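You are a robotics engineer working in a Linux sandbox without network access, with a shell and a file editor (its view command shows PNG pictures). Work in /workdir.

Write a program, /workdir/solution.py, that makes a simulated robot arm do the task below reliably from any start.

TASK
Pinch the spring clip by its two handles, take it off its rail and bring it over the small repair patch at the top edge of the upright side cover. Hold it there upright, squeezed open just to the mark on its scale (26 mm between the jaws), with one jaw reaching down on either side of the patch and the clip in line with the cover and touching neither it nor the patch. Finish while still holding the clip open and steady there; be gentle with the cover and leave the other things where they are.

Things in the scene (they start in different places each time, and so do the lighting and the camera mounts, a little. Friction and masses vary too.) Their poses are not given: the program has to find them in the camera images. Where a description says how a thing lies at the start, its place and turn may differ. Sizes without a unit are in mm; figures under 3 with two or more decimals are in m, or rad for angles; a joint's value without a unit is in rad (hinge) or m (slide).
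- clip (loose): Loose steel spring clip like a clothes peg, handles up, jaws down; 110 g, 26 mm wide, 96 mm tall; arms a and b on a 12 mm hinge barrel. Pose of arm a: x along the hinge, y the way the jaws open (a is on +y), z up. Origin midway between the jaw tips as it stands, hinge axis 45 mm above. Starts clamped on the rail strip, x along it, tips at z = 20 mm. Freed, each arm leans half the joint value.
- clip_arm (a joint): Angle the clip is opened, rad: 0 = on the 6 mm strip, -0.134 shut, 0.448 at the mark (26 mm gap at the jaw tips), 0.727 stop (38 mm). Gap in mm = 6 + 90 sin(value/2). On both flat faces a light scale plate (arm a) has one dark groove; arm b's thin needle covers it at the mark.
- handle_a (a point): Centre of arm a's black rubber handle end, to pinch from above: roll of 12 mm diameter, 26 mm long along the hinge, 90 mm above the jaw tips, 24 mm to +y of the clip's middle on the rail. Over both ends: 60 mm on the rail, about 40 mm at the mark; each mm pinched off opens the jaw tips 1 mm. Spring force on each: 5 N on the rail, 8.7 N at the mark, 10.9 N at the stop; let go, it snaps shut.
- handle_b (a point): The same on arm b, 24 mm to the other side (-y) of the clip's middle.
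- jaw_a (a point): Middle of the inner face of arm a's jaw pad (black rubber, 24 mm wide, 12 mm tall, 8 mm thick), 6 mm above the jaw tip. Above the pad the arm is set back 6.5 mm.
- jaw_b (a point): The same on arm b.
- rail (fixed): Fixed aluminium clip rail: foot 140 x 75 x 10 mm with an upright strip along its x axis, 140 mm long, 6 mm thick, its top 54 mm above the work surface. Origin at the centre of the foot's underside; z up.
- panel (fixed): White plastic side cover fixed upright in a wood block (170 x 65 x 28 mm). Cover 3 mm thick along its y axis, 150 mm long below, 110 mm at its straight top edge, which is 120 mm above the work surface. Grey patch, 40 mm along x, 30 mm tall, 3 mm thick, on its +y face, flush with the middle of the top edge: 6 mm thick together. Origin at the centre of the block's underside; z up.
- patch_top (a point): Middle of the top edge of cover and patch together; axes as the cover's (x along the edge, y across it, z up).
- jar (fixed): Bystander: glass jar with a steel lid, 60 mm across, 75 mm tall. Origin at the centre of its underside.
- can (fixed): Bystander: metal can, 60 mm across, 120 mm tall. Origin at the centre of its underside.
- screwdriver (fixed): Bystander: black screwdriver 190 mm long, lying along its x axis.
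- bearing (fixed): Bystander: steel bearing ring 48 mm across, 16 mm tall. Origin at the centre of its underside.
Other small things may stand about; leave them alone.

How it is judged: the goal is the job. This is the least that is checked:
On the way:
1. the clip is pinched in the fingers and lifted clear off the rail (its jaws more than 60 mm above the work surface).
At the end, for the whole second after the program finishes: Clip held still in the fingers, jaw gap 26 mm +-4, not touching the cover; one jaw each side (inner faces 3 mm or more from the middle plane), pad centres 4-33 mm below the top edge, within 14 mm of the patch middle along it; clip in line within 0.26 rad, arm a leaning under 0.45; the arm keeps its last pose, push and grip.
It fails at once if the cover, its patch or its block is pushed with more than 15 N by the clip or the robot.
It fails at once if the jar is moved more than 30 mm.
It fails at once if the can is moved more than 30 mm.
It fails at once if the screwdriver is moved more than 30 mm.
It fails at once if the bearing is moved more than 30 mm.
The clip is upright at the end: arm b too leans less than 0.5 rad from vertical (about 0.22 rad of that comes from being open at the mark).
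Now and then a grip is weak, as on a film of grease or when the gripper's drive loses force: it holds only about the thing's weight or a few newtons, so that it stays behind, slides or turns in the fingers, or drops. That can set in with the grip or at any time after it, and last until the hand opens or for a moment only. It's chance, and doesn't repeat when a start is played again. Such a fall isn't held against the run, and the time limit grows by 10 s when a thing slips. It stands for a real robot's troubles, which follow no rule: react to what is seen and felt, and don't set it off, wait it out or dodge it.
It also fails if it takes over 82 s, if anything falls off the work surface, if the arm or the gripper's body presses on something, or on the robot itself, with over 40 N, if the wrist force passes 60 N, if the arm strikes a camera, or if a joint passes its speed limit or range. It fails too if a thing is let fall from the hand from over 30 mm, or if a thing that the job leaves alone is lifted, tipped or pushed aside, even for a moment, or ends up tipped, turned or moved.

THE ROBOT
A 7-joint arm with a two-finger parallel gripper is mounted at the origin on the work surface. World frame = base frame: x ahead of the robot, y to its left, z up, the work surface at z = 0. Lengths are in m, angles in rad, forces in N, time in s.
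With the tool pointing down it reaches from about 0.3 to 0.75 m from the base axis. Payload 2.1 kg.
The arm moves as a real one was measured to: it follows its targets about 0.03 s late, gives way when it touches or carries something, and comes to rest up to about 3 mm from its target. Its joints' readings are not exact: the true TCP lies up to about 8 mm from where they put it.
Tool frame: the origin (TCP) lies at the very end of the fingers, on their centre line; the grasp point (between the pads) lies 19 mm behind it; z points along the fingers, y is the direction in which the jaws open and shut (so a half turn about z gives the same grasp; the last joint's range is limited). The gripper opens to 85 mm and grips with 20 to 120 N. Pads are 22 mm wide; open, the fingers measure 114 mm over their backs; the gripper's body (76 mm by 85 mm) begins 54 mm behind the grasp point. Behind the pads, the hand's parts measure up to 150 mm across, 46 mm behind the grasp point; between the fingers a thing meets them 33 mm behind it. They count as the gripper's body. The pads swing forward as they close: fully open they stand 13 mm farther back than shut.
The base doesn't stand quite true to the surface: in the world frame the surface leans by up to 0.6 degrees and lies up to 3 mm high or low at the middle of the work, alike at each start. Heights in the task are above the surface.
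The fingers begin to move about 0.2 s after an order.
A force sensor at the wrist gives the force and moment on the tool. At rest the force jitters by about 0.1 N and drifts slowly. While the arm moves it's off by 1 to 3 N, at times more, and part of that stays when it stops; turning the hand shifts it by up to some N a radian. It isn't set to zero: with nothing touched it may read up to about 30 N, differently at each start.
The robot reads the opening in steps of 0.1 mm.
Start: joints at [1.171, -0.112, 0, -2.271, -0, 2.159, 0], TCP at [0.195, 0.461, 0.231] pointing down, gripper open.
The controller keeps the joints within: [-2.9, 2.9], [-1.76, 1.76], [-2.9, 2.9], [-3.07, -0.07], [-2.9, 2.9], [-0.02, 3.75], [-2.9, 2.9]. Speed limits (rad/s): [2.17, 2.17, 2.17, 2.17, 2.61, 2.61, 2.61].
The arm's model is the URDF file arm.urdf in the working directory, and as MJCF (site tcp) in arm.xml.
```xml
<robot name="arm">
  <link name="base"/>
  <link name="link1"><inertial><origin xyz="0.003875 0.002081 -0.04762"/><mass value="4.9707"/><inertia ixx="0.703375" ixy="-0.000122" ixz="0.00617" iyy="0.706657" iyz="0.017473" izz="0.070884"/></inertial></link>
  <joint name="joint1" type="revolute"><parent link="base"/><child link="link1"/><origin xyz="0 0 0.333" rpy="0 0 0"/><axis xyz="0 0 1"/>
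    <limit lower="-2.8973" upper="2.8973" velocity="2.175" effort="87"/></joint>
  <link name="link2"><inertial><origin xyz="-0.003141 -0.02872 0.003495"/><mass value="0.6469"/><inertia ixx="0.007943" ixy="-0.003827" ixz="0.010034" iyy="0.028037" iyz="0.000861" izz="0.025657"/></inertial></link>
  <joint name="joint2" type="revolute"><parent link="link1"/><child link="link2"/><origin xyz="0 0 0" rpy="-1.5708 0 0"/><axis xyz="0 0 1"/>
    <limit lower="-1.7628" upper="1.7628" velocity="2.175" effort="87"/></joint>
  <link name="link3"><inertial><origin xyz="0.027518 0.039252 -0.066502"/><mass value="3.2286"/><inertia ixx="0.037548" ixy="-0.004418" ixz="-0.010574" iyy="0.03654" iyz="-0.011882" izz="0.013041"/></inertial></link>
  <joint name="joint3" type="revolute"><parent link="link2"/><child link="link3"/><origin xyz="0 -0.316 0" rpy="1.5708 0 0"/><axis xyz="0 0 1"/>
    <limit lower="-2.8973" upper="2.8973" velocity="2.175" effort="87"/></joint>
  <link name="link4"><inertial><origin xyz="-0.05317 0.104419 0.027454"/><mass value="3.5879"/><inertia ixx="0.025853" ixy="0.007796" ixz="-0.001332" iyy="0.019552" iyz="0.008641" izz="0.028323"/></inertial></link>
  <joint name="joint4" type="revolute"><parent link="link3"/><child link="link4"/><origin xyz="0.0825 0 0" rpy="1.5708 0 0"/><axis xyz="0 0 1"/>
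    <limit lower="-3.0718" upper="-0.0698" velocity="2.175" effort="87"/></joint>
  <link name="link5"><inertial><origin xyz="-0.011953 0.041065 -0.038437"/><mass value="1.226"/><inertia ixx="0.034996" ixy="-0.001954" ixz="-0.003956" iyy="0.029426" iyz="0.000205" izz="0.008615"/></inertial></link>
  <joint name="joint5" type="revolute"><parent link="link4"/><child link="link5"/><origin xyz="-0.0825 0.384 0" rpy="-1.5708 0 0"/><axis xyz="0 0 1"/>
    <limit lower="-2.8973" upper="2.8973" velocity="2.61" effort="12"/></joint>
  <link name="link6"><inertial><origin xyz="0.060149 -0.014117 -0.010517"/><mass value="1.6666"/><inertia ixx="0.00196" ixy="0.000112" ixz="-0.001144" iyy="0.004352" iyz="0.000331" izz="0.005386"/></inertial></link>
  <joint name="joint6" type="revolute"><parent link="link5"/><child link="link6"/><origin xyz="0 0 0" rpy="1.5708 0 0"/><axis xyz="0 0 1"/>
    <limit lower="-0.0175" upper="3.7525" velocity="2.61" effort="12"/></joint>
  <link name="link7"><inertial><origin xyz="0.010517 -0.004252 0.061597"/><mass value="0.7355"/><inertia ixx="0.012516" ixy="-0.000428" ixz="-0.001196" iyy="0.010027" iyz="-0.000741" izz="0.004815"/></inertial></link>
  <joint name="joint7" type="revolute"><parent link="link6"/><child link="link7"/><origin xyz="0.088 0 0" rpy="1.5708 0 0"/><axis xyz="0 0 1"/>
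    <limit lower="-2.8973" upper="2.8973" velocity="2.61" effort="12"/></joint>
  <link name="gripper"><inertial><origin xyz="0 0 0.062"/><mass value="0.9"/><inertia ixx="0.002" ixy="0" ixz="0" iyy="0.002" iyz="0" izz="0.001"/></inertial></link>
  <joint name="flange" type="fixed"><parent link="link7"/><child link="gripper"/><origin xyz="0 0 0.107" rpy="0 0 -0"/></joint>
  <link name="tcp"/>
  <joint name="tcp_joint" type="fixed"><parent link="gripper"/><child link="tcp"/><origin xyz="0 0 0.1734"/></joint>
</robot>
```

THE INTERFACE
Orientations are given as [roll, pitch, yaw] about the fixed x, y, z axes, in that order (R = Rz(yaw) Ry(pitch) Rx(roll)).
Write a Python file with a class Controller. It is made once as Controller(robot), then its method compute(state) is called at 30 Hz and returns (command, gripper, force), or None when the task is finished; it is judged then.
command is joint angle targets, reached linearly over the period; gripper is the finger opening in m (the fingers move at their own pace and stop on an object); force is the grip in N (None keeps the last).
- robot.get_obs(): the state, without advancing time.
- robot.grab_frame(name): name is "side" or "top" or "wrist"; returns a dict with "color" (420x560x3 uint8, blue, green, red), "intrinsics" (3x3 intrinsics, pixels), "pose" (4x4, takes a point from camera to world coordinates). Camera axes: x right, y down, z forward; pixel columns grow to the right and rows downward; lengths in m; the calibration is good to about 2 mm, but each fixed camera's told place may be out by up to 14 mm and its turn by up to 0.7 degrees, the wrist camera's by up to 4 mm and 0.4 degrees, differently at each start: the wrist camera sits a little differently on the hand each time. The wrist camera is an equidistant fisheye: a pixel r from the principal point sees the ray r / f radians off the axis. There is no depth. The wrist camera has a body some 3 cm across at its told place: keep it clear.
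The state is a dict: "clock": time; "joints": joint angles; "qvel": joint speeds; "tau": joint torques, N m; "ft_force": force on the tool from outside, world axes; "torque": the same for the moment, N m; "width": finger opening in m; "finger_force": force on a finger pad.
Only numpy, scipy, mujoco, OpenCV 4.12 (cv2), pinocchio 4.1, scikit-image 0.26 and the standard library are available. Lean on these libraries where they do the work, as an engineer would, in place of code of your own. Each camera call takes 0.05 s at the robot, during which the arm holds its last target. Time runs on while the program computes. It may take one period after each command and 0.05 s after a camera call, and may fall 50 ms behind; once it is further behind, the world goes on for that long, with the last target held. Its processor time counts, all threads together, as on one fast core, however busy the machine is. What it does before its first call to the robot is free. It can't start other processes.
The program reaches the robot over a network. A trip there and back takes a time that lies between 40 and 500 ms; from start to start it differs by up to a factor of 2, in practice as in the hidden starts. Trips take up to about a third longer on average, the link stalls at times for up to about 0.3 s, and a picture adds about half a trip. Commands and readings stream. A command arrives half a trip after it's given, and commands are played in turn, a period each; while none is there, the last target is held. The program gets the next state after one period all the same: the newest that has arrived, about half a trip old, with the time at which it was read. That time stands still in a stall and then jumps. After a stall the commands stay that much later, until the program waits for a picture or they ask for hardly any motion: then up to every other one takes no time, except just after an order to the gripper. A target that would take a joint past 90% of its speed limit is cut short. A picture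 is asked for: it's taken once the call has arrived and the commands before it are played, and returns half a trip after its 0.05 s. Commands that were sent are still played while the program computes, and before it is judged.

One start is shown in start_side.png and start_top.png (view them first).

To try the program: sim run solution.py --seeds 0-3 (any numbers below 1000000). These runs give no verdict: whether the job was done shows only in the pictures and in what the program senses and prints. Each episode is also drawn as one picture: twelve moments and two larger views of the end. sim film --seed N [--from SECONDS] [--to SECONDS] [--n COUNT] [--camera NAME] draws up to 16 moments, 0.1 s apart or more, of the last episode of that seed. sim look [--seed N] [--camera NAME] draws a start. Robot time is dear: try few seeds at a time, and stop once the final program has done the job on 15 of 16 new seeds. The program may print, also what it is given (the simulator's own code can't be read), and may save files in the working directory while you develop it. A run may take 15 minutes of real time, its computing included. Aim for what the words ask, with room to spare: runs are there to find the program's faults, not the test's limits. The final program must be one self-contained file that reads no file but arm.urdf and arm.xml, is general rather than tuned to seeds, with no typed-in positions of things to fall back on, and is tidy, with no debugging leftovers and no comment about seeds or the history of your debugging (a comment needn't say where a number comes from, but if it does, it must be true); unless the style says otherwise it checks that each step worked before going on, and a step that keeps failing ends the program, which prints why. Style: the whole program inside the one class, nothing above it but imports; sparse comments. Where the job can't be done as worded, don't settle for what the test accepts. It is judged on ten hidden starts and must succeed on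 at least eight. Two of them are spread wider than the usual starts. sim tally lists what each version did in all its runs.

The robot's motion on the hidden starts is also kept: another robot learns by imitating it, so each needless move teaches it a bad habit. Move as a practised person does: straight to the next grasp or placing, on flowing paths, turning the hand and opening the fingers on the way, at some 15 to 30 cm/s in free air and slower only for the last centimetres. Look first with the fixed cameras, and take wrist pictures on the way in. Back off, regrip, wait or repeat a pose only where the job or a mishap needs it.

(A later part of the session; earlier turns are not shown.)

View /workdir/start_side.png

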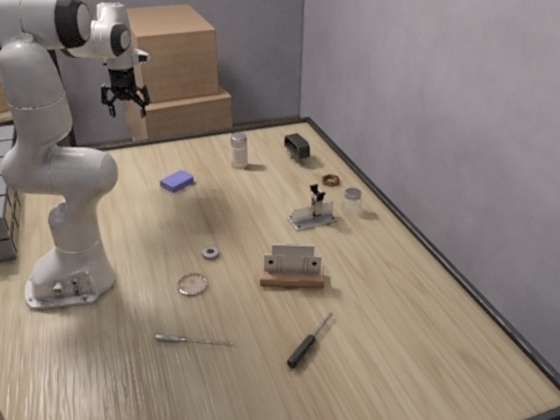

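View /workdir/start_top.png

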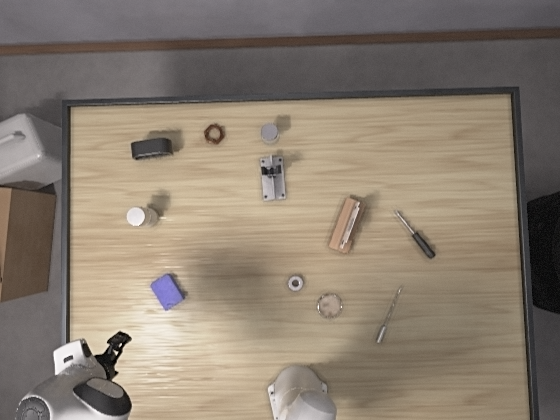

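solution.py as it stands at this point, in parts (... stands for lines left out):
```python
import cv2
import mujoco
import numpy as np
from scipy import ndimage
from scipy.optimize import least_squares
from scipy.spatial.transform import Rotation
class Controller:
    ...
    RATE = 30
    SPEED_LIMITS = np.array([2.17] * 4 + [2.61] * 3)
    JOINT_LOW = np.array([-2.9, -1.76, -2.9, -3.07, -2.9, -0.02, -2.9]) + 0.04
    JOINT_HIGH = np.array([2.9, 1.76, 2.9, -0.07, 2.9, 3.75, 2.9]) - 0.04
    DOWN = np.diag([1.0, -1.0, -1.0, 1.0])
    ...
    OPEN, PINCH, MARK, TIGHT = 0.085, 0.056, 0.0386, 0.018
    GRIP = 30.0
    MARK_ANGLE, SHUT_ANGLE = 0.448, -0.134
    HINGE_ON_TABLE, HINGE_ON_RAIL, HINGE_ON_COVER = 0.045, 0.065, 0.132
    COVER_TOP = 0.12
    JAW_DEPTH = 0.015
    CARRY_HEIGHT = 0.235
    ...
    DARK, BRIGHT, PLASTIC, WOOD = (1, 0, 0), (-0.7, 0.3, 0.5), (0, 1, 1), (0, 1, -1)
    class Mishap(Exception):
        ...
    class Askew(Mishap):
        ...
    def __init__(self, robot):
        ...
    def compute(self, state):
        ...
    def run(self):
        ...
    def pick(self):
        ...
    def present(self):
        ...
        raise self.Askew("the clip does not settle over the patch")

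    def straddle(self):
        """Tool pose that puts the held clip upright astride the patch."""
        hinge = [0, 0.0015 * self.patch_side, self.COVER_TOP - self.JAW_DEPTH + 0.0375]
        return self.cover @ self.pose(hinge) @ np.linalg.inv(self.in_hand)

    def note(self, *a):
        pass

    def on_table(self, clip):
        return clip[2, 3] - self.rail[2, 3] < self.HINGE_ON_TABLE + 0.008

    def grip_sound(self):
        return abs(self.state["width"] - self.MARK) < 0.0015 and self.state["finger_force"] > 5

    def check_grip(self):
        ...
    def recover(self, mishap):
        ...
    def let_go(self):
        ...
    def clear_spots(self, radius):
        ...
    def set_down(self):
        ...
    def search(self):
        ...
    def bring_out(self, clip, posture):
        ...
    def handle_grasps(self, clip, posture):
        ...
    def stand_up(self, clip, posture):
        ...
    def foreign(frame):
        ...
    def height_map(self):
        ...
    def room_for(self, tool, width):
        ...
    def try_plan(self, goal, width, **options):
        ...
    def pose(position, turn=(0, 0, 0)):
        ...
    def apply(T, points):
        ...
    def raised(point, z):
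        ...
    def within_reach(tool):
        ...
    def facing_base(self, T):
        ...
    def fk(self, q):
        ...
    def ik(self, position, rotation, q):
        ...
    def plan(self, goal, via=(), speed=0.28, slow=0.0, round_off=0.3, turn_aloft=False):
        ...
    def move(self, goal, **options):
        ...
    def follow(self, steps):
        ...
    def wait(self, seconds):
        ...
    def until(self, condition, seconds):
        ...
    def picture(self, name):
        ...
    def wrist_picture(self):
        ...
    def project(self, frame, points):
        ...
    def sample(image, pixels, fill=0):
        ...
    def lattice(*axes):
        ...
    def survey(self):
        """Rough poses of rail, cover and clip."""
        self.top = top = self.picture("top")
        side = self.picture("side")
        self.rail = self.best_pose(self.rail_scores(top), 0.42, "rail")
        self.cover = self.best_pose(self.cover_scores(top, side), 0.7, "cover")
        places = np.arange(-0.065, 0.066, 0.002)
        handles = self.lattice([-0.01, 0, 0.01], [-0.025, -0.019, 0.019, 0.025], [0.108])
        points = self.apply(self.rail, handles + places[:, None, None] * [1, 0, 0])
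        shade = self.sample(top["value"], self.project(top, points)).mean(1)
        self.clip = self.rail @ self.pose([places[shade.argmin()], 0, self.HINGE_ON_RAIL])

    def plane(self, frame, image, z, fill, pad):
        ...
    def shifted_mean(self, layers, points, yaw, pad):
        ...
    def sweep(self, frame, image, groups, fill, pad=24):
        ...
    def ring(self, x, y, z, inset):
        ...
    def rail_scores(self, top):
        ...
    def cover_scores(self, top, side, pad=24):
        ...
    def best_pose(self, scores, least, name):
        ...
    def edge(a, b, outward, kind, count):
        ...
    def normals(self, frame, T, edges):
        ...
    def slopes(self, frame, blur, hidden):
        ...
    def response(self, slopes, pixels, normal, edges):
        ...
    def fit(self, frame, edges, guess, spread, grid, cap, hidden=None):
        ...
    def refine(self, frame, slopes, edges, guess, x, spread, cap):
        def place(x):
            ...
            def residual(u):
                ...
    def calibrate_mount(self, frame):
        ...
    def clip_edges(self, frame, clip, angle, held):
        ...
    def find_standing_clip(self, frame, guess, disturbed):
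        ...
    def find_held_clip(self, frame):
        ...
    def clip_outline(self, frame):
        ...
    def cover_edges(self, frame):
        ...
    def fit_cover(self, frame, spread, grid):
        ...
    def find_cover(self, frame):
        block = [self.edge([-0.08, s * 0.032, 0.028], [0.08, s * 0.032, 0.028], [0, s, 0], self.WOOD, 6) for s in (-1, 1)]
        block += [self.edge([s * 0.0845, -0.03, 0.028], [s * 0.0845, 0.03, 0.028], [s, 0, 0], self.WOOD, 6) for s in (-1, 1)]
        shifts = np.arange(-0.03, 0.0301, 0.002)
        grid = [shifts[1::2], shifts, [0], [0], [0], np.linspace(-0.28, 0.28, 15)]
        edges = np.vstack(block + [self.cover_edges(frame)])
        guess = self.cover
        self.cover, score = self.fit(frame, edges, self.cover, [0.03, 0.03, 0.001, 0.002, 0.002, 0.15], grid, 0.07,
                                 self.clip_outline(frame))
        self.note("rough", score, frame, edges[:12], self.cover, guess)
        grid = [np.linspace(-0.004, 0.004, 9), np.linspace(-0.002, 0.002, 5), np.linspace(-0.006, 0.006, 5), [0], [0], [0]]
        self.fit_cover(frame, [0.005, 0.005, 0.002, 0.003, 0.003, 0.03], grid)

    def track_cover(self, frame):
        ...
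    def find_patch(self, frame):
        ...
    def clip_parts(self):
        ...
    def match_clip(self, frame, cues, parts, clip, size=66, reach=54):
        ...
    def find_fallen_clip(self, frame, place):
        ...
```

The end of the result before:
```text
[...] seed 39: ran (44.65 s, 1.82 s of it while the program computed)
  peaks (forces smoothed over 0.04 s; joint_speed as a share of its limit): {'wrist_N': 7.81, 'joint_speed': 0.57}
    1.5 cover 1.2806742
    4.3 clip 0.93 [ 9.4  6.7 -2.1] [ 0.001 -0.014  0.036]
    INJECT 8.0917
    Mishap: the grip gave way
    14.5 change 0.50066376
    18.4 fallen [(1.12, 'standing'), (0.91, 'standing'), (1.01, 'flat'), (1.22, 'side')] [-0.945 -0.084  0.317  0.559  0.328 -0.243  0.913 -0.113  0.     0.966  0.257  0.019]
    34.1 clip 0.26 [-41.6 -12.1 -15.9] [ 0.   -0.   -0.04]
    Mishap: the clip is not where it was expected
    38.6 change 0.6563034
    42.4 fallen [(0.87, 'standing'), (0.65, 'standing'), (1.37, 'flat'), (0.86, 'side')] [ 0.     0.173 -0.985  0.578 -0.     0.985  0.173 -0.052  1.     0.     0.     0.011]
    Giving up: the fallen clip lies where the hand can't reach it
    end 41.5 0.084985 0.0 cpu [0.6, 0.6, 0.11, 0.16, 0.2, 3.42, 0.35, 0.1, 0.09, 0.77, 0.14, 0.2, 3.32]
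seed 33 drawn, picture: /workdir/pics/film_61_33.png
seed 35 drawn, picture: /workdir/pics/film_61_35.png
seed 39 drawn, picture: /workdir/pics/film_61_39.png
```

```bash
cd /workdir; cp solution.py dev/v2_notes.py; python - <<'E'
import re
s=open('solution.py').read()
s=s.replace('''    def note(self, *a):
        pass

''','')
s=re.sub(r'^ *self\.note\(.*\n','',s,flags=re.M)
s=s.replace('''        guess = self.cover
        self.cover, score = self.fit(frame, edges, self.cover, [0.03, 0.03, 0.001, 0.002, 0.002, 0.15], grid, 0.07,
                                 self.clip_outline(frame))
''','''        spread = [0.03, 0.03, 0.001, 0.002, 0.002, 0.15]
        self.cover, _ = self.fit(frame, edges, self.cover, spread, grid, 0.07, self.clip_outline(frame))
''')
s=s.replace('0.7, "cover")','0.55, "cover")').replace('0.42, "rail")','0.4, "rail")')
open('solution.py','w').write(s)
E
cat solution.py; awk 'length>120{print FILENAME": "FNR}' solution.py
```

```text
import cv2
import mujoco
import numpy as np
from scipy import ndimage
from scipy.optimize import least_squares
from scipy.spatial.transform import Rotation


class Controller:
    """Takes the spring clip off its rail and holds it, open to the mark, astride the patch.

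    Poses are 4x4 matrices. The clip's frame lies on its hinge: x along it, z towards the handles.
    """

    RATE = 30
    SPEED_LIMITS = np.array([2.17] * 4 + [2.61] * 3)
    JOINT_LOW = np.array([-2.9, -1.76, -2.9, -3.07, -2.9, -0.02, -2.9]) + 0.04
    JOINT_HIGH = np.array([2.9, 1.76, 2.9, -0.07, 2.9, 3.75, 2.9]) - 0.04
    DOWN = np.diag([1.0, -1.0, -1.0, 1.0])

    # Finger openings; over the handles the clip measures 38.8 mm at the mark.
    OPEN, PINCH, MARK, TIGHT = 0.085, 0.056, 0.0386, 0.018
    GRIP = 30.0
    MARK_ANGLE, SHUT_ANGLE = 0.448, -0.134
    HINGE_ON_TABLE, HINGE_ON_RAIL, HINGE_ON_COVER = 0.045, 0.065, 0.132
    COVER_TOP = 0.12
    JAW_DEPTH = 0.015
    CARRY_HEIGHT = 0.235

    # Weights of an edge's outward steps: brightness, size of the brightness step, saturation.
    DARK, BRIGHT, PLASTIC, WOOD = (1, 0, 0), (-0.7, 0.3, 0.5), (0, 1, 1), (0, 1, -1)

    class Mishap(Exception):
        pass

    class Askew(Mishap):
        pass

    def __init__(self, robot):
        cv2.setNumThreads(1)
        self.model = mujoco.MjModel.from_xml_path("arm.xml")
        self.data = mujoco.MjData(self.model)
        self.step = 0.005
        self.xs, self.ys = np.arange(0.2, 0.85, self.step), np.arange(-0.55, 0.55, self.step)
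        self.yaws = np.arange(30) * np.pi / 30
        self.robot = robot
        self.script = self.run()
        self.state = self.q = self.home = None
        self.mount = self.told_mount = self.top = self.heights = None
        self.rail = self.cover = self.clip = self.last_stand = self.in_hand = None
        self.patch_side = 0
        self.width = self.OPEN
        self.holding = False

    def compute(self, state):
        self.state = state
        if self.q is None:
            self.q = np.array(state["joints"], float)
            self.home = self.fk(self.q)
        try:
            next(self.script)
        except StopIteration:
            return None
        return self.q.copy(), self.width, self.GRIP

    # The job

    def run(self):
        try:
            self.survey()
            for _ in range(6):
                try:
                    if not self.holding:
                        yield from self.pick()
                    yield from self.present()
                    print("Done: the clip is held open at the mark astride the patch.")
                    return
                except self.Mishap as mishap:
                    print("Mishap:", mishap)
                    yield from self.recover(mishap)
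            print("Giving up: too many mishaps.")
        except self.Mishap as mishap:
            print("Giving up:", mishap)

    def pick(self):
        guess, self.clip = self.facing_base(self.clip), None
        hover = guess @ self.pose([-0.008, 0, 0.105]) @ self.DOWN
        here = self.fk(self.q)[:3, 3]
        far = np.linalg.norm((here - hover[:3, 3])[:2]) > 0.05
        yield from self.move(hover, via=[self.raised(0.3 * here + 0.7 * hover[:3, 3], 0.21)] if far else [])
        frame = yield from self.wrist_picture()
        first = self.last_stand is None
        if first:
            self.calibrate_mount(frame)
        clip = self.last_stand = self.find_standing_clip(frame, guess, disturbed=not first)
        if first:
            # What the top camera got wrong about the clip, it got wrong about the rest.
            for T in (self.rail, self.cover, self.top["pose"]):
                T[:3, 3] += clip[:3, 3] - guess[:3, 3]

        grasp = clip @ self.pose([0, 0, 0.024]) @ self.DOWN
        if not first and not self.room_for(grasp, self.OPEN):
            raise self.Mishap("there is no room for the fingers beside the clip")
        self.width = 0.08 if first else self.OPEN
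        yield from self.move(grasp, via=[grasp[:3, 3] + 0.055 * clip[:3, 2]], slow=0.02)
        self.width = pinch = self.PINCH + (0.006 if self.on_table(clip) else 0)
        yield from self.wait(0.3)
        # Squeezing lengthens both clip and fingers, so the hand rises to keep the clip off what it stands on.
        steps = self.plan(self.pose(0.52 * (pinch - self.MARK) * clip[:3, 2]) @ grasp, speed=0.02)
        for i, q in enumerate(steps):
            self.q = q
            self.width = np.interp(i, [0, 0.7 * len(steps)], [pinch, self.MARK])
            yield
        self.in_hand = self.pose([0, 0, 0.031]) @ self.DOWN
        if not (yield from self.until(self.grip_sound, 1.6)):
            self.clip = clip
            raise self.Mishap("the pinch did not open the clip")
        self.holding = True

    def present(self):
        # The cover is measured from beside it, where the clip hides none of it.
        here = self.fk(self.q)[:3, 3]
        aside = np.copysign(0.05, (here - self.cover[:3, 3]) @ self.cover[:3, 1])
        view = self.within_reach(self.cover @ self.pose([0.035, aside, 0.225]) @ self.DOWN)
        yield from self.move(view, via=[self.raised(here, self.CARRY_HEIGHT)], round_off=0.07)
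        frame = yield from self.wrist_picture()
        self.find_held_clip(frame)
        self.find_cover(frame)
        self.find_patch(frame)
        goal = self.straddle()
        yield from self.move(goal, via=[self.raised(goal[:3, 3], view[2, 3])], round_off=0.025, slow=0.03)
        for _ in range(4):
            frame = yield from self.wrist_picture()
            self.find_held_clip(frame)
            self.track_cover(frame)
            goal = self.straddle()
            error = np.linalg.inv(goal @ self.in_hand) @ frame["tool"] @ self.in_hand
            jaws = self.apply(error, [0, 0, -0.038]) + [0, 0, 0.038]
            if np.all(np.abs(jaws) < [0.005, 0.0025, 0.005]) and Rotation.from_matrix(error[:3, :3]).magnitude() < 0.08:
                yield from self.wait(0.1)
                self.check_grip()
                return
            yield from self.move(goal @ np.linalg.inv(frame["tool"]) @ self.fk(self.q), speed=0.04)
        raise self.Askew("the clip does not settle over the patch")

    def straddle(self):
        """Tool pose that puts the held clip upright astride the patch."""
        hinge = [0, 0.0015 * self.patch_side, self.COVER_TOP - self.JAW_DEPTH + 0.0375]
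        return self.cover @ self.pose(hinge) @ np.linalg.inv(self.in_hand)

    def on_table(self, clip):
        return clip[2, 3] - self.rail[2, 3] < self.HINGE_ON_TABLE + 0.008

    def grip_sound(self):
        return abs(self.state["width"] - self.MARK) < 0.0015 and self.state["finger_force"] > 5

    def check_grip(self):
        if self.holding and not self.grip_sound():
            raise self.Mishap("the grip gave way")

    # Recovery

    def recover(self, mishap):
        """Ends with the clip still soundly held, or with the hand empty and the clip standing somewhere known."""
        self.heights = self.height_map()
        if self.holding:
            if self.grip_sound() and not isinstance(mishap, self.Askew):
                return
            self.holding = False
            clip = self.fk(self.q) @ self.in_hand
            from_cover = self.apply(np.linalg.inv(self.cover), clip[:3, 3])
            from_stand = clip[:3, 3] - self.last_stand[:3, 3]
            felt = self.state["finger_force"] > 0.3
            if np.all(np.abs(from_cover) < [0.05, 0.012, self.COVER_TOP + (0.04 if felt else 0.08)]):
                self.clip = self.cover @ self.pose([from_cover[0], 0, self.HINGE_ON_COVER])
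            elif np.all(np.abs(from_stand) < ([0.01, 0.01, 0.025] if felt else 0.2)):
                self.clip = self.last_stand
            elif felt:
                yield from self.set_down()
        yield from self.let_go()
        if self.clip is None:
            yield from self.search()

    def let_go(self):
        if self.width < self.OPEN:
            self.width = self.OPEN
            yield from self.wait(0.3)
            if not (yield from self.until(lambda: self.state["width"] > 0.08, 2.5)):
                raise self.Mishap("the fingers do not open")
        tool = self.fk(self.q)
        if tool[2, 3] < 0.17:
            back = tool[:3, 3] - 0.06 * tool[:3, 2]
            # The hand straightens up on the way, with its last joint about where it is.
            goal = self.pose(self.raised(back, 0.19), [0, 0, np.arctan2(back[1], back[0]) - self.q[6]]) @ self.DOWN
            yield from self.move(goal, via=[back], round_off=0.02, turn_aloft=True)

    def clear_spots(self, radius):
        """Places on the table with this much room about them, nearest to the hand first."""
        clearance = ndimage.distance_transform_edt(self.heights == 0).ravel() * self.step
        spots = self.lattice(self.xs, self.ys, [self.rail[2, 3]])
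        clearance[np.abs(np.hypot(spots[:, 0], spots[:, 1]) - 0.53) > 0.1] = 0
        spots = spots[clearance > min(radius, 0.9 * clearance.max())]
        return spots[np.argsort(np.linalg.norm(spots[:, :2] - self.fk(self.q)[:2, 3], axis=1))]

    def set_down(self):
        """Stands the held clip on the nearest clear piece of table."""
        tool = self.fk(self.q)
        across = (tool @ self.in_hand)[:3, 1]
        yaw = np.arctan2(-across[0], across[1])
        for spot in self.clear_spots(0.075)[:400:100]:
            for turn in (0, 0.6, -0.6, 1.2, -1.2, 1.8, -1.8):
                clip = self.pose(spot + [0, 0, self.HINGE_ON_TABLE + 0.003], [0, 0, yaw + turn])
                goal = clip @ np.linalg.inv(self.in_hand)
                via = [self.raised(T[:3, 3], self.CARRY_HEIGHT) for T in (tool, goal)]
                steps = self.try_plan(goal, self.OPEN, via=via, round_off=0.05, slow=0.02)
                if steps:
                    yield from self.follow(steps)
                    self.clip = clip
                    return
        raise self.Mishap("there is nowhere to stand the clip")

    def search(self):
        """Finds a lost clip where bare wood has turned grey in the top view, and stands it up if it lies."""
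        yield from self.move(self.home, via=[self.raised(self.fk(self.q)[:3, 3], 0.23)], round_off=0.05)
        was_wood = cv2.erode(1 - self.foreign(self.top), np.ones((3, 3)))
        change = cv2.GaussianBlur(was_wood * self.foreign(self.picture("top")), (0, 0), 6)
        change = self.plane(self.top, change, 0.03, 0, 0)
        place = self.lattice(self.xs, self.ys, [0])[change.argmax()] if change.max() > 0.15 else self.rail[:3, 3]
        for _ in range(4):
            above = self.pose([*place[:2], 0.19], [0, 0, np.arctan2(place[1], place[0])])
            yield from self.move(self.within_reach(above @ self.pose([0.04, 0, 0]) @ self.DOWN))
            frame = yield from self.wrist_picture()
            if self.last_stand is None:
                self.calibrate_mount(frame)
            posture, clip = self.find_fallen_clip(frame, place)
            place = clip[:3, 3]
            if posture == "standing":
                self.clip = clip
            elif not (yield from self.stand_up(clip, posture)):
                place = yield from self.bring_out(clip, posture)
            if self.clip is not None:
                return
        raise self.Mishap("the fallen clip could not be stood up")

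    def bring_out(self, clip, posture):
        """Carries a hemmed-in lying clip by its waist to where it can be stood up; returns that place."""
        here, waist = self.fk(self.q), self.apply(clip, [0, 0, -0.018]) * [1, 1, 0]
        level = self.pose(waist + [0, 0, self.rail[2, 3] + 0.007], [0, 0, np.arctan2(clip[1, 2], clip[0, 2])])
        for flip in (0, np.pi):
            grasp = self.facing_base(level) @ self.pose([0, 0, 0], [0, 0, flip]) @ self.DOWN
            steps = self.try_plan(grasp, 0.045, via=[self.raised(waist, here[2, 3])], round_off=0.04, slow=0.03)
            if steps:
                break
        else:
            raise self.Mishap("the fallen clip lies where the hand can't reach it")
        self.width = 0.045
        yield from self.follow(steps)
        self.width = self.TIGHT
        if not (yield from self.until(lambda: self.state["finger_force"] > 12, 2)):
            raise self.Mishap("the lying clip could not be pinched")

        for spot in self.clear_spots(0.085)[:1200:80]:
            for turn in (0, 0.6, -0.6, 1.2, -1.2, 1.8, -1.8, 2.4, -2.4):
                carry = self.pose([*spot[:2], 0.004], [0, 0, turn]) @ self.pose(-waist)
                regrasp = self.handle_grasps(carry @ clip, posture)[0]
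                margins = [self.pose(shift) @ regrasp for shift in self.lattice([-0.02, 0.02], [-0.02, 0.02], [0])]
                if abs(regrasp[:2, 2] @ spot[:2]) < 0.17 and all(self.room_for(T, self.OPEN) for T in margins):
                    via = [self.raised(p, 0.17) for p in (waist, spot)]
                    steps = self.try_plan(carry @ grasp, self.OPEN, via=via, round_off=0.04, slow=0.015)
                    if steps:
                        yield from self.follow(steps)
                        yield from self.let_go()
                        return spot
        raise self.Mishap("there is nowhere to lay the clip")

    def handle_grasps(self, clip, posture):
        """Slanted tool poses for a lying clip, the best first: on both handles if flat, else on the upper one."""
        grasps = []
        for slant in (0.75, 1.0):
            if posture == "flat":
                grasp = clip @ self.pose([0.012, 0, 0.046], [0, slant, 0]) @ self.DOWN
            else:
                grasp = clip @ self.pose([0, 0.025, 0.037], [-slant, 0, 0]) @ self.pose([0, 0, 0], [0, 0, np.pi / 2]) @ self.DOWN
            flips = (0, np.pi) if np.cross(grasp[:3, 3], grasp[:3, 1])[2] < 0 else (np.pi, 0)
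            grasps += [grasp @ self.pose([0, 0, 0.012], [0, 0, flip]) for flip in flips]
        return grasps

    def stand_up(self, clip, posture):
        """Pinches a lying clip from aslant, so that the opposite slant stands it up. False if there is no room."""
        # Squeezed against its stop, a flat clip grows longer but is held firmly enough not to swing.
        opening, growth = (self.OPEN, 0.007) if posture == "flat" else (0.055, 0)
        for grasp in self.handle_grasps(clip, posture):
            entry = grasp[:3, 3] - 0.07 * grasp[:3, 2]
            steps = self.try_plan(grasp, opening, via=[self.raised(entry, 0.19), entry], round_off=0.03, slow=0.04)
            if steps:
                break
        else:
            return False
        self.width = opening
        yield from self.follow(steps)
        for share in np.linspace(0, 1, 25):
            self.width = self.TIGHT + (1 - share) * (opening - 0.019 - self.TIGHT)
            self.q = self.ik(grasp[:3, 3] - 0.7 * growth * share * grasp[:3, 2], grasp[:3, :3], self.q)
            yield
        if (yield from self.until(lambda: self.state["width"] < 0.035 and self.state["finger_force"] > 12, 1.6)):
< truncated lines 306-612 >
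...lConvexPoly(slopes, hidden, (0, 0, 0, 0))
        return slopes

    def response(self, slopes, pixels, normal, edges):
        g = self.sample(slopes, pixels)
        (nx, ny), w = normal.T.astype(np.float32), edges[:, 3].T.astype(np.float32)
        light, sat = g[..., 0] * nx + g[..., 1] * ny, g[..., 2] * nx + g[..., 3] * ny
        askew = np.abs(g[..., 0] * ny - g[..., 1] * nx)
        return w[0] * light + w[1] * np.abs(light) + w[2] * sat - 0.5 * askew

    def fit(self, frame, edges, guess, spread, grid, cap, hidden=None):
        """Pose of an edge model near the guess, and the share of its edges found there.

        spread: expected error of the guess (shift and turn, in its own axes); grid: offsets to try first;
        cap: the contrast at which an edge counts in full.
        """
        starts = [np.zeros(6)]
        if grid is not None:
            slopes, normal = self.slopes(frame, 2, hidden), self.normals(frame, guess, edges)[1]
            view = dict(frame, pose=np.linalg.inv(guess) @ frame["pose"])
            shifts, scores = np.float32(self.lattice(*grid[:3]))[:, None], []
            for turn in self.lattice(*grid[3:]):
                pixels = self.project(view, shifts + np.float32(self.apply(self.pose([0, 0, 0], turn), edges[:, 0])))
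                scores.append(np.tanh(self.response(slopes, pixels, normal, edges) / cap).mean(1))
            scores = np.transpose(scores).reshape([len(axis) for axis in grid])
            peaks = np.flatnonzero(scores == ndimage.maximum_filter(scores, 3))
            starts = self.lattice(*grid)[peaks[np.argsort(-scores.ravel()[peaks])[:3]]]
        slopes = self.slopes(frame, 0.6, hidden)
        fits = [self.refine(frame, slopes, edges, guess, x, np.array(spread), cap) for x in starts]
        score, x = max(fits, key=lambda fit: fit[0])
        return guess @ self.pose(x[:3], x[3:]), score

    def refine(self, frame, slopes, edges, guess, x, spread, cap):
        def place(x):
            return self.apply(guess, edges[:, 0] @ cv2.Rodrigues(x[3:])[0].T + x[:3])

        for reach in (5, 3, 2):
            point, normal = self.normals(frame, guess @ self.pose(x[:3], x[3:]), edges)
            steps = np.arange(-reach, reach + 0.1, 0.25)
            found = self.response(slopes, point + steps[:, None, None] * normal, normal, edges)
            best = (found * np.exp(-0.5 * (steps[:, None] / reach) ** 2)).argmax(0)
            target = point + steps[best, None] * normal
            weight = np.clip(found[best, np.arange(len(best))] / cap, 0, 1)

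            def residual(u):
                miss = np.sum((self.project(frame, place(u * spread)) - target) * normal, 1)
                return np.r_[weight * np.arcsinh(miss / 0.7), u]

            x = least_squares(residual, x / spread, max_nfev=5).x * spread
        found = self.response(slopes, self.project(frame, place(x)), normal, edges)
        return np.tanh(found / cap).mean() - 0.002 * np.sum((x / spread) ** 2), x

    def calibrate_mount(self, frame):
        """Corrects the wrist camera's place on the hand from the outline of the open pads."""
        edges = []
        for s in (-1, 1):
            y = s * self.state["width"] / 2
            edges += [self.edge([-0.009, y, -0.013], [0.008, y, -0.013], [0, -s, 0], self.DARK, 8),
                      self.edge([0.011, y, -0.017], [0.011, y, -0.034], [0, -s, 0], self.DARK, 8),
                      self.edge([-0.011, y + s * 0.0005, -0.013], [-0.011, y + s * 0.006, -0.013], [-1, 0, 0], self.DARK, 5)]
        shifts = np.arange(-0.008, 0.0081, 0.001)
        grid = [shifts, shifts, shifts[::2], [0], [0], [0]]
        seen, score = self.fit(frame, np.vstack(edges), frame["tool"], [0.004] * 3 + [0.003] * 3, grid, 0.1)
        if score > 0.5:
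            self.mount = np.linalg.inv(seen) @ frame["pose"]
            frame["pose"] = frame["tool"] @ self.mount

    def clip_edges(self, frame, clip, angle, held):
        """Outlines of the handle rolls and jaw pads, as seen from above and from -x."""
        eye = self.apply(np.linalg.inv(clip), frame["pose"][:3, 3])
        edges = []
        for s in (-1, 1):
            arm = self.pose([0, 0, 0], [s * angle / 2, 0, 0]) @ np.diag([1, s, 1, 1])
            centre = self.apply(arm, [0, 0.024, 0.045])
            up = (eye - centre) * [0, 1, 1] / np.linalg.norm((eye - centre)[1:])
            out = s * np.array([0, up[2], -up[1]])
            rim = centre + 0.006 * out
            arcs = [(0.0125, np.linspace(0.1, 2.9, 11))]
            if not held:
                edges.append(self.edge(rim - [0.012, 0, 0], rim + [0.012, 0, 0], out, self.DARK, 10))
                arcs.append((-0.0125, np.linspace(-0.1, -1.1, 4)))
            for x, arc in arcs:
                rays = np.cos(arc)[:, None] * out + np.sin(arc)[:, None] * up
                points = centre + 0.006 * rays + [x, 0, 0]
                edges += [self.edge(a, b, ray + [np.sign(x), 0, 0], self.DARK, 1)
                          for a, b, ray in zip(points, points[1:], rays)]
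            tip, heel, back = self.apply(arm, [[-0.012, 0.003, -0.045], [-0.012, 0.003, -0.033], [-0.012, 0.011, -0.045]])
            edges.append(self.edge(tip, back, [-1, 0, 0], self.DARK, 5 if held else 3))
            if held:
                edges += [self.edge(tip, heel, [0, -s, 0], self.DARK, 3),
                          self.edge(heel, heel + [0.004, 0, 0], [0, -s, 0], self.DARK, 3)]
        return np.vstack(edges)

    def find_standing_clip(self, frame, guess, disturbed):
        """A disturbed clip may have snapped shut higher up, or leaning along the strip."""
        angle = self.SHUT_ANGLE if self.on_table(guess) else 0
        rises, lean = (np.linspace(-0.008, 0.032, 5), 0.1) if disturbed else ([0], 0.004)
        shifts = np.arange(-0.04, 0.0401, 0.002)
        grid = [shifts, shifts, rises, [0], [0], np.linspace(-0.14, 0.14, 5)]
        edges = self.clip_edges(frame, guess, angle, False)
        clip, _ = self.fit(frame, edges, guess, [0.03, 0.03, 0.006 + lean / 5, 0.004, 0.004, 0.15], grid, 0.15)
        grid = [np.linspace(-0.015, 0.015, 31), [0], [-0.004, 0, 0.004], [0], np.linspace(-0.3, 0.3, 21), [0]]
        edges = self.clip_edges(frame, clip, angle, False)
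        clip, score = self.fit(frame, edges, clip, [0.003 + lean / 20, 0.003, 0.004, 0.004, lean, 0.05],
                               grid if disturbed else None, 0.15)
        if score < 0.55:
            raise self.Mishap("the clip is not where it was expected")
        return clip

    def find_held_clip(self, frame):
        # The guess is moved to the line between the handles, which the clip turns about when it slips.
        lever = self.pose([0, 0, 0.049])
        guess = frame["tool"] @ self.in_hand
        edges = self.clip_edges(frame, guess, self.MARK_ANGLE, True)
        edges[:, :3, 2] -= 0.049
        grid = [np.linspace(-0.008, 0.008, 9), [0], np.linspace(-0.016, 0.008, 7),
                np.linspace(-0.21, 0.21, 15), np.linspace(-0.21, 0.21, 15), [0]]
        seen, score = self.fit(frame, edges, guess @ lever, [0.004, 0.0007, 0.006, 0.08, 0.08, 0.01], grid, 0.15)
        if score < 0.5:
            raise self.Askew("the clip has shifted too far in the fingers")
        self.in_hand = np.linalg.inv(frame["tool"]) @ seen @ np.linalg.inv(lever)

    def clip_outline(self, frame):
        """Image region that the held clip and the hand may hide."""
        box = np.vstack([self.lattice([-0.016, 0.016], [-0.026, 0.026], [-0.045]),
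                         self.lattice([-0.018, 0.018], [-0.035, 0.035], [0.02, 0.07])])
        pixels = self.project(frame, self.apply(frame["tool"] @ self.in_hand, box))
        return cv2.convexHull(pixels.astype(np.int32))

    def cover_edges(self, frame):
        """The cover's outline: its silhouette when seen from aside, else both rims of its top."""
        aside = self.apply(np.linalg.inv(self.cover), frame["pose"][:3, 3])[1]
        oblique = abs(aside) > 0.02
        edges = []
        for y in [np.copysign(0.0015, aside)] if oblique else [-0.0015, 0.0015]:
            edges.append(self.edge([-0.072, y, 0.028], [0.06, y, 0.028], [0, y * 500, 0], self.PLASTIC, 10))
            for s in (-1, 1):
                for x0, x1, z0, z1, count in ((0.022, 0.055, 0.086, 0.12, 8), (0.057, 0.075, 0.028, 0.086, 3)):
                    edges += [self.edge([s * x0, -y, z1], [s * x1, -y, z1], [0, -y * 500, 0], self.BRIGHT, count),
                              self.edge([s * x1, -0.001, z1], [s * x1, 0.001, z1], [s, 0, 0], self.PLASTIC, 2)]
                    if oblique:
                        edges.append(self.edge([s * x1, y, z0], [s * x1, y, z1], [s, 0, 0], self.PLASTIC, 4))
        return np.vstack(edges)

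    def fit_cover(self, frame, spread, grid):
        edges, hidden = self.cover_edges(frame), self.clip_outline(frame)
        pixels = self.project(frame, self.apply(self.cover, edges[:, 0]))
        edges = edges[[cv2.pointPolygonTest(hidden, tuple(p), False) < 0 for p in pixels]]
        cover, score = self.fit(frame, edges, self.cover, spread, grid, 0.07, hidden)
        if score < 0.25:
            raise self.Mishap("the cover is not where it was expected")
        self.cover = cover

    def find_cover(self, frame):
        block = [self.edge([-0.08, s * 0.032, 0.028], [0.08, s * 0.032, 0.028], [0, s, 0], self.WOOD, 6) for s in (-1, 1)]
        block += [self.edge([s * 0.0845, -0.03, 0.028], [s * 0.0845, 0.03, 0.028], [s, 0, 0], self.WOOD, 6) for s in (-1, 1)]
        shifts = np.arange(-0.03, 0.0301, 0.002)
        grid = [shifts[1::2], shifts, [0], [0], [0], np.linspace(-0.28, 0.28, 15)]
        edges = np.vstack(block + [self.cover_edges(frame)])
        spread = [0.03, 0.03, 0.001, 0.002, 0.002, 0.15]
        self.cover, _ = self.fit(frame, edges, self.cover, spread, grid, 0.07, self.clip_outline(frame))
        grid = [np.linspace(-0.004, 0.004, 9), np.linspace(-0.002, 0.002, 5), np.linspace(-0.006, 0.006, 5), [0], [0], [0]]
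        self.fit_cover(frame, [0.005, 0.005, 0.002, 0.003, 0.003, 0.03], grid)

    def track_cover(self, frame):
        grid = [[0], np.linspace(-0.012, 0.012, 25), [0], [0], [0], np.linspace(-0.03, 0.03, 3)]
        self.fit_cover(frame, [0.002, 0.005, 0.0007, 0.002, 0.002, 0.01], grid)

    def find_patch(self, frame):
        """Which face carries the patch: there the middle of the top edge looks unlike its ends."""
        xs = np.r_[np.linspace(-0.017, 0.0, 5), np.linspace(-0.04, -0.024, 5)]
        pixels = self.project(frame, self.apply(self.cover, self.lattice(xs, [-0.003, 0.003], [self.COVER_TOP])))
        look = self.sample(cv2.merge([frame["value"], frame["sat"]]), pixels).reshape(2, 5, 2, 2).mean(1)
        contrast = np.abs(look[0] - look[1]).sum(1)
        self.patch_side = 1 if contrast[1] > contrast[0] else -1

    # Recognising a fallen clip

    def clip_parts(self):
        """Convex pieces of the shut clip, as (corner points, whether black)."""
        circle = np.column_stack([np.cos(np.arange(12) * np.pi / 6), np.sin(np.arange(12) * np.pi / 6)])
        sections = [((24, 45) + 5.5 * circle, True), ([(12, 18), (21, 16), (28, 44), (20, 46)], True),
                    ([(3, -45), (11, -45), (11, -33), (3, -33)], True),
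                    ([(9.5, -41), (14.5, -41), (14.5, 0), (9.5, 0)], False),
                    ([(9.5, 0), (14.5, 0), (19, 17), (14, 18)], False), ([(0, -4), (11, -4), (14, 31), (0, 34)], False)]
        parts = []
        for s in (-1, 1):
            arm = self.pose([0, 0, 0], [s * self.SHUT_ANGLE / 2, 0, 0]) @ np.diag([1, s, 1, 1])
            parts += [(self.apply(arm, [(x, y, z) for y, z in section for x in (-12.5, 12.5)]) / 1000, black)
                      for section, black in sections]
        return parts

    def match_clip(self, frame, cues, parts, clip, size=66, reach=54):
        """Slides a drawing of the clip over the picture; returns the best score and the pose shifted there."""
        centre, ahead, left = self.project(frame, clip[:3, 3] + np.eye(3, 3, -1) * 0.001)
        drawing = np.zeros((2 * size, 2 * size), np.uint8)
        eye = self.apply(np.linalg.inv(clip), frame["pose"][:3, 3])
        for points, black in sorted(parts, key=lambda part: -np.linalg.norm(part[0].mean(0) - eye)):
            pixels = self.project(frame, self.apply(clip, points)) - centre + size
            cv2.fillConvexPoly(drawing, cv2.convexHull(np.int32(np.rint(pixels))), 2 if black else 1)
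        black, body = drawing == 2, drawing > 0
        halo = (cv2.dilate(drawing, np.ones((13, 13))) > 0) & ~body
        kernel = np.dstack([black / black.sum() - 0.5 * halo / halo.sum(), body / body.sum() - 0.7 * halo / halo.sum()]).astype(np.float32)
        window = np.dstack([cv2.getRectSubPix(cue, (2 * (size + reach),) * 2, tuple(centre - 0.5)) for cue in cues])
        _, score, _, best = cv2.minMaxLoc(cv2.matchTemplate(window, kernel, cv2.TM_CCORR))
        shift = np.linalg.solve(np.column_stack([ahead - centre, left - centre]), np.subtract(best, reach)) / 1000
        return score, self.pose([*shift, 0]) @ clip

    def find_fallen_clip(self, frame, place):
        dark = np.clip((0.55 - frame["value"]) / 0.25, 0, 1)
        cues = dark, np.maximum(dark, np.clip((0.8 - frame["sat"]) / 0.4, 0, 1))
        finger_row = int(self.project(frame, self.apply(frame["tool"], [[-0.015, 0.04, -0.013]]))[0, 1])
        for cue in cues:
            cue[finger_row:] = 0
        parts, found = self.clip_parts(), []
        postures = [("standing", self.HINGE_ON_TABLE, [0, 0, 0], np.pi), ("standing", self.HINGE_ON_COVER, [0, 0, 0], np.pi),
                    ("flat", 0.013, [0, -np.pi / 2, 0], 2 * np.pi), ("side", 0.021, [np.pi / 2 - 0.26, 0, 0], 2 * np.pi)]
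        for posture, z, lie, span in postures:
            rest = self.pose([0, 0, 0], lie)
            poses = [self.pose([*place[:2], self.rail[2, 3] + z], [0, 0, yaw]) @ rest for yaw in np.arange(0, span, np.pi / 10)]
            score, clip = max((self.match_clip(frame, cues, parts, T) for T in poses), key=lambda m: m[0])
            for turn in (0.07, 0.02):
                poses = [self.pose(clip[:3, 3], [0, 0, k * turn]) @ self.pose(-clip[:3, 3]) @ clip for k in range(-2, 3)]
                score, clip = max((self.match_clip(frame, cues, parts, T, reach=10) for T in poses), key=lambda m: m[0])
            found.append((score, posture, clip))
        score, posture, clip = max(found, key=lambda f: f[0])
        if score < 1.0:
            raise self.Mishap("the clip is lost")
        on_rail = np.all(np.abs(self.apply(np.linalg.inv(self.rail), clip[:3, 3])[:2]) < [0.08, 0.025])
        if posture == "standing" and on_rail:
            clip[2, 3] = self.rail[2, 3] + self.HINGE_ON_RAIL
        return posture, clip
solution.py: 283
solution.py: 321
solution.py: 671
solution.py: 698
solution.py: 766
solution.py: 767
solution.py: 773
solution.py: 814
solution.py: 827
solution.py: 828
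solution.py: 831
solution.py: 834
```

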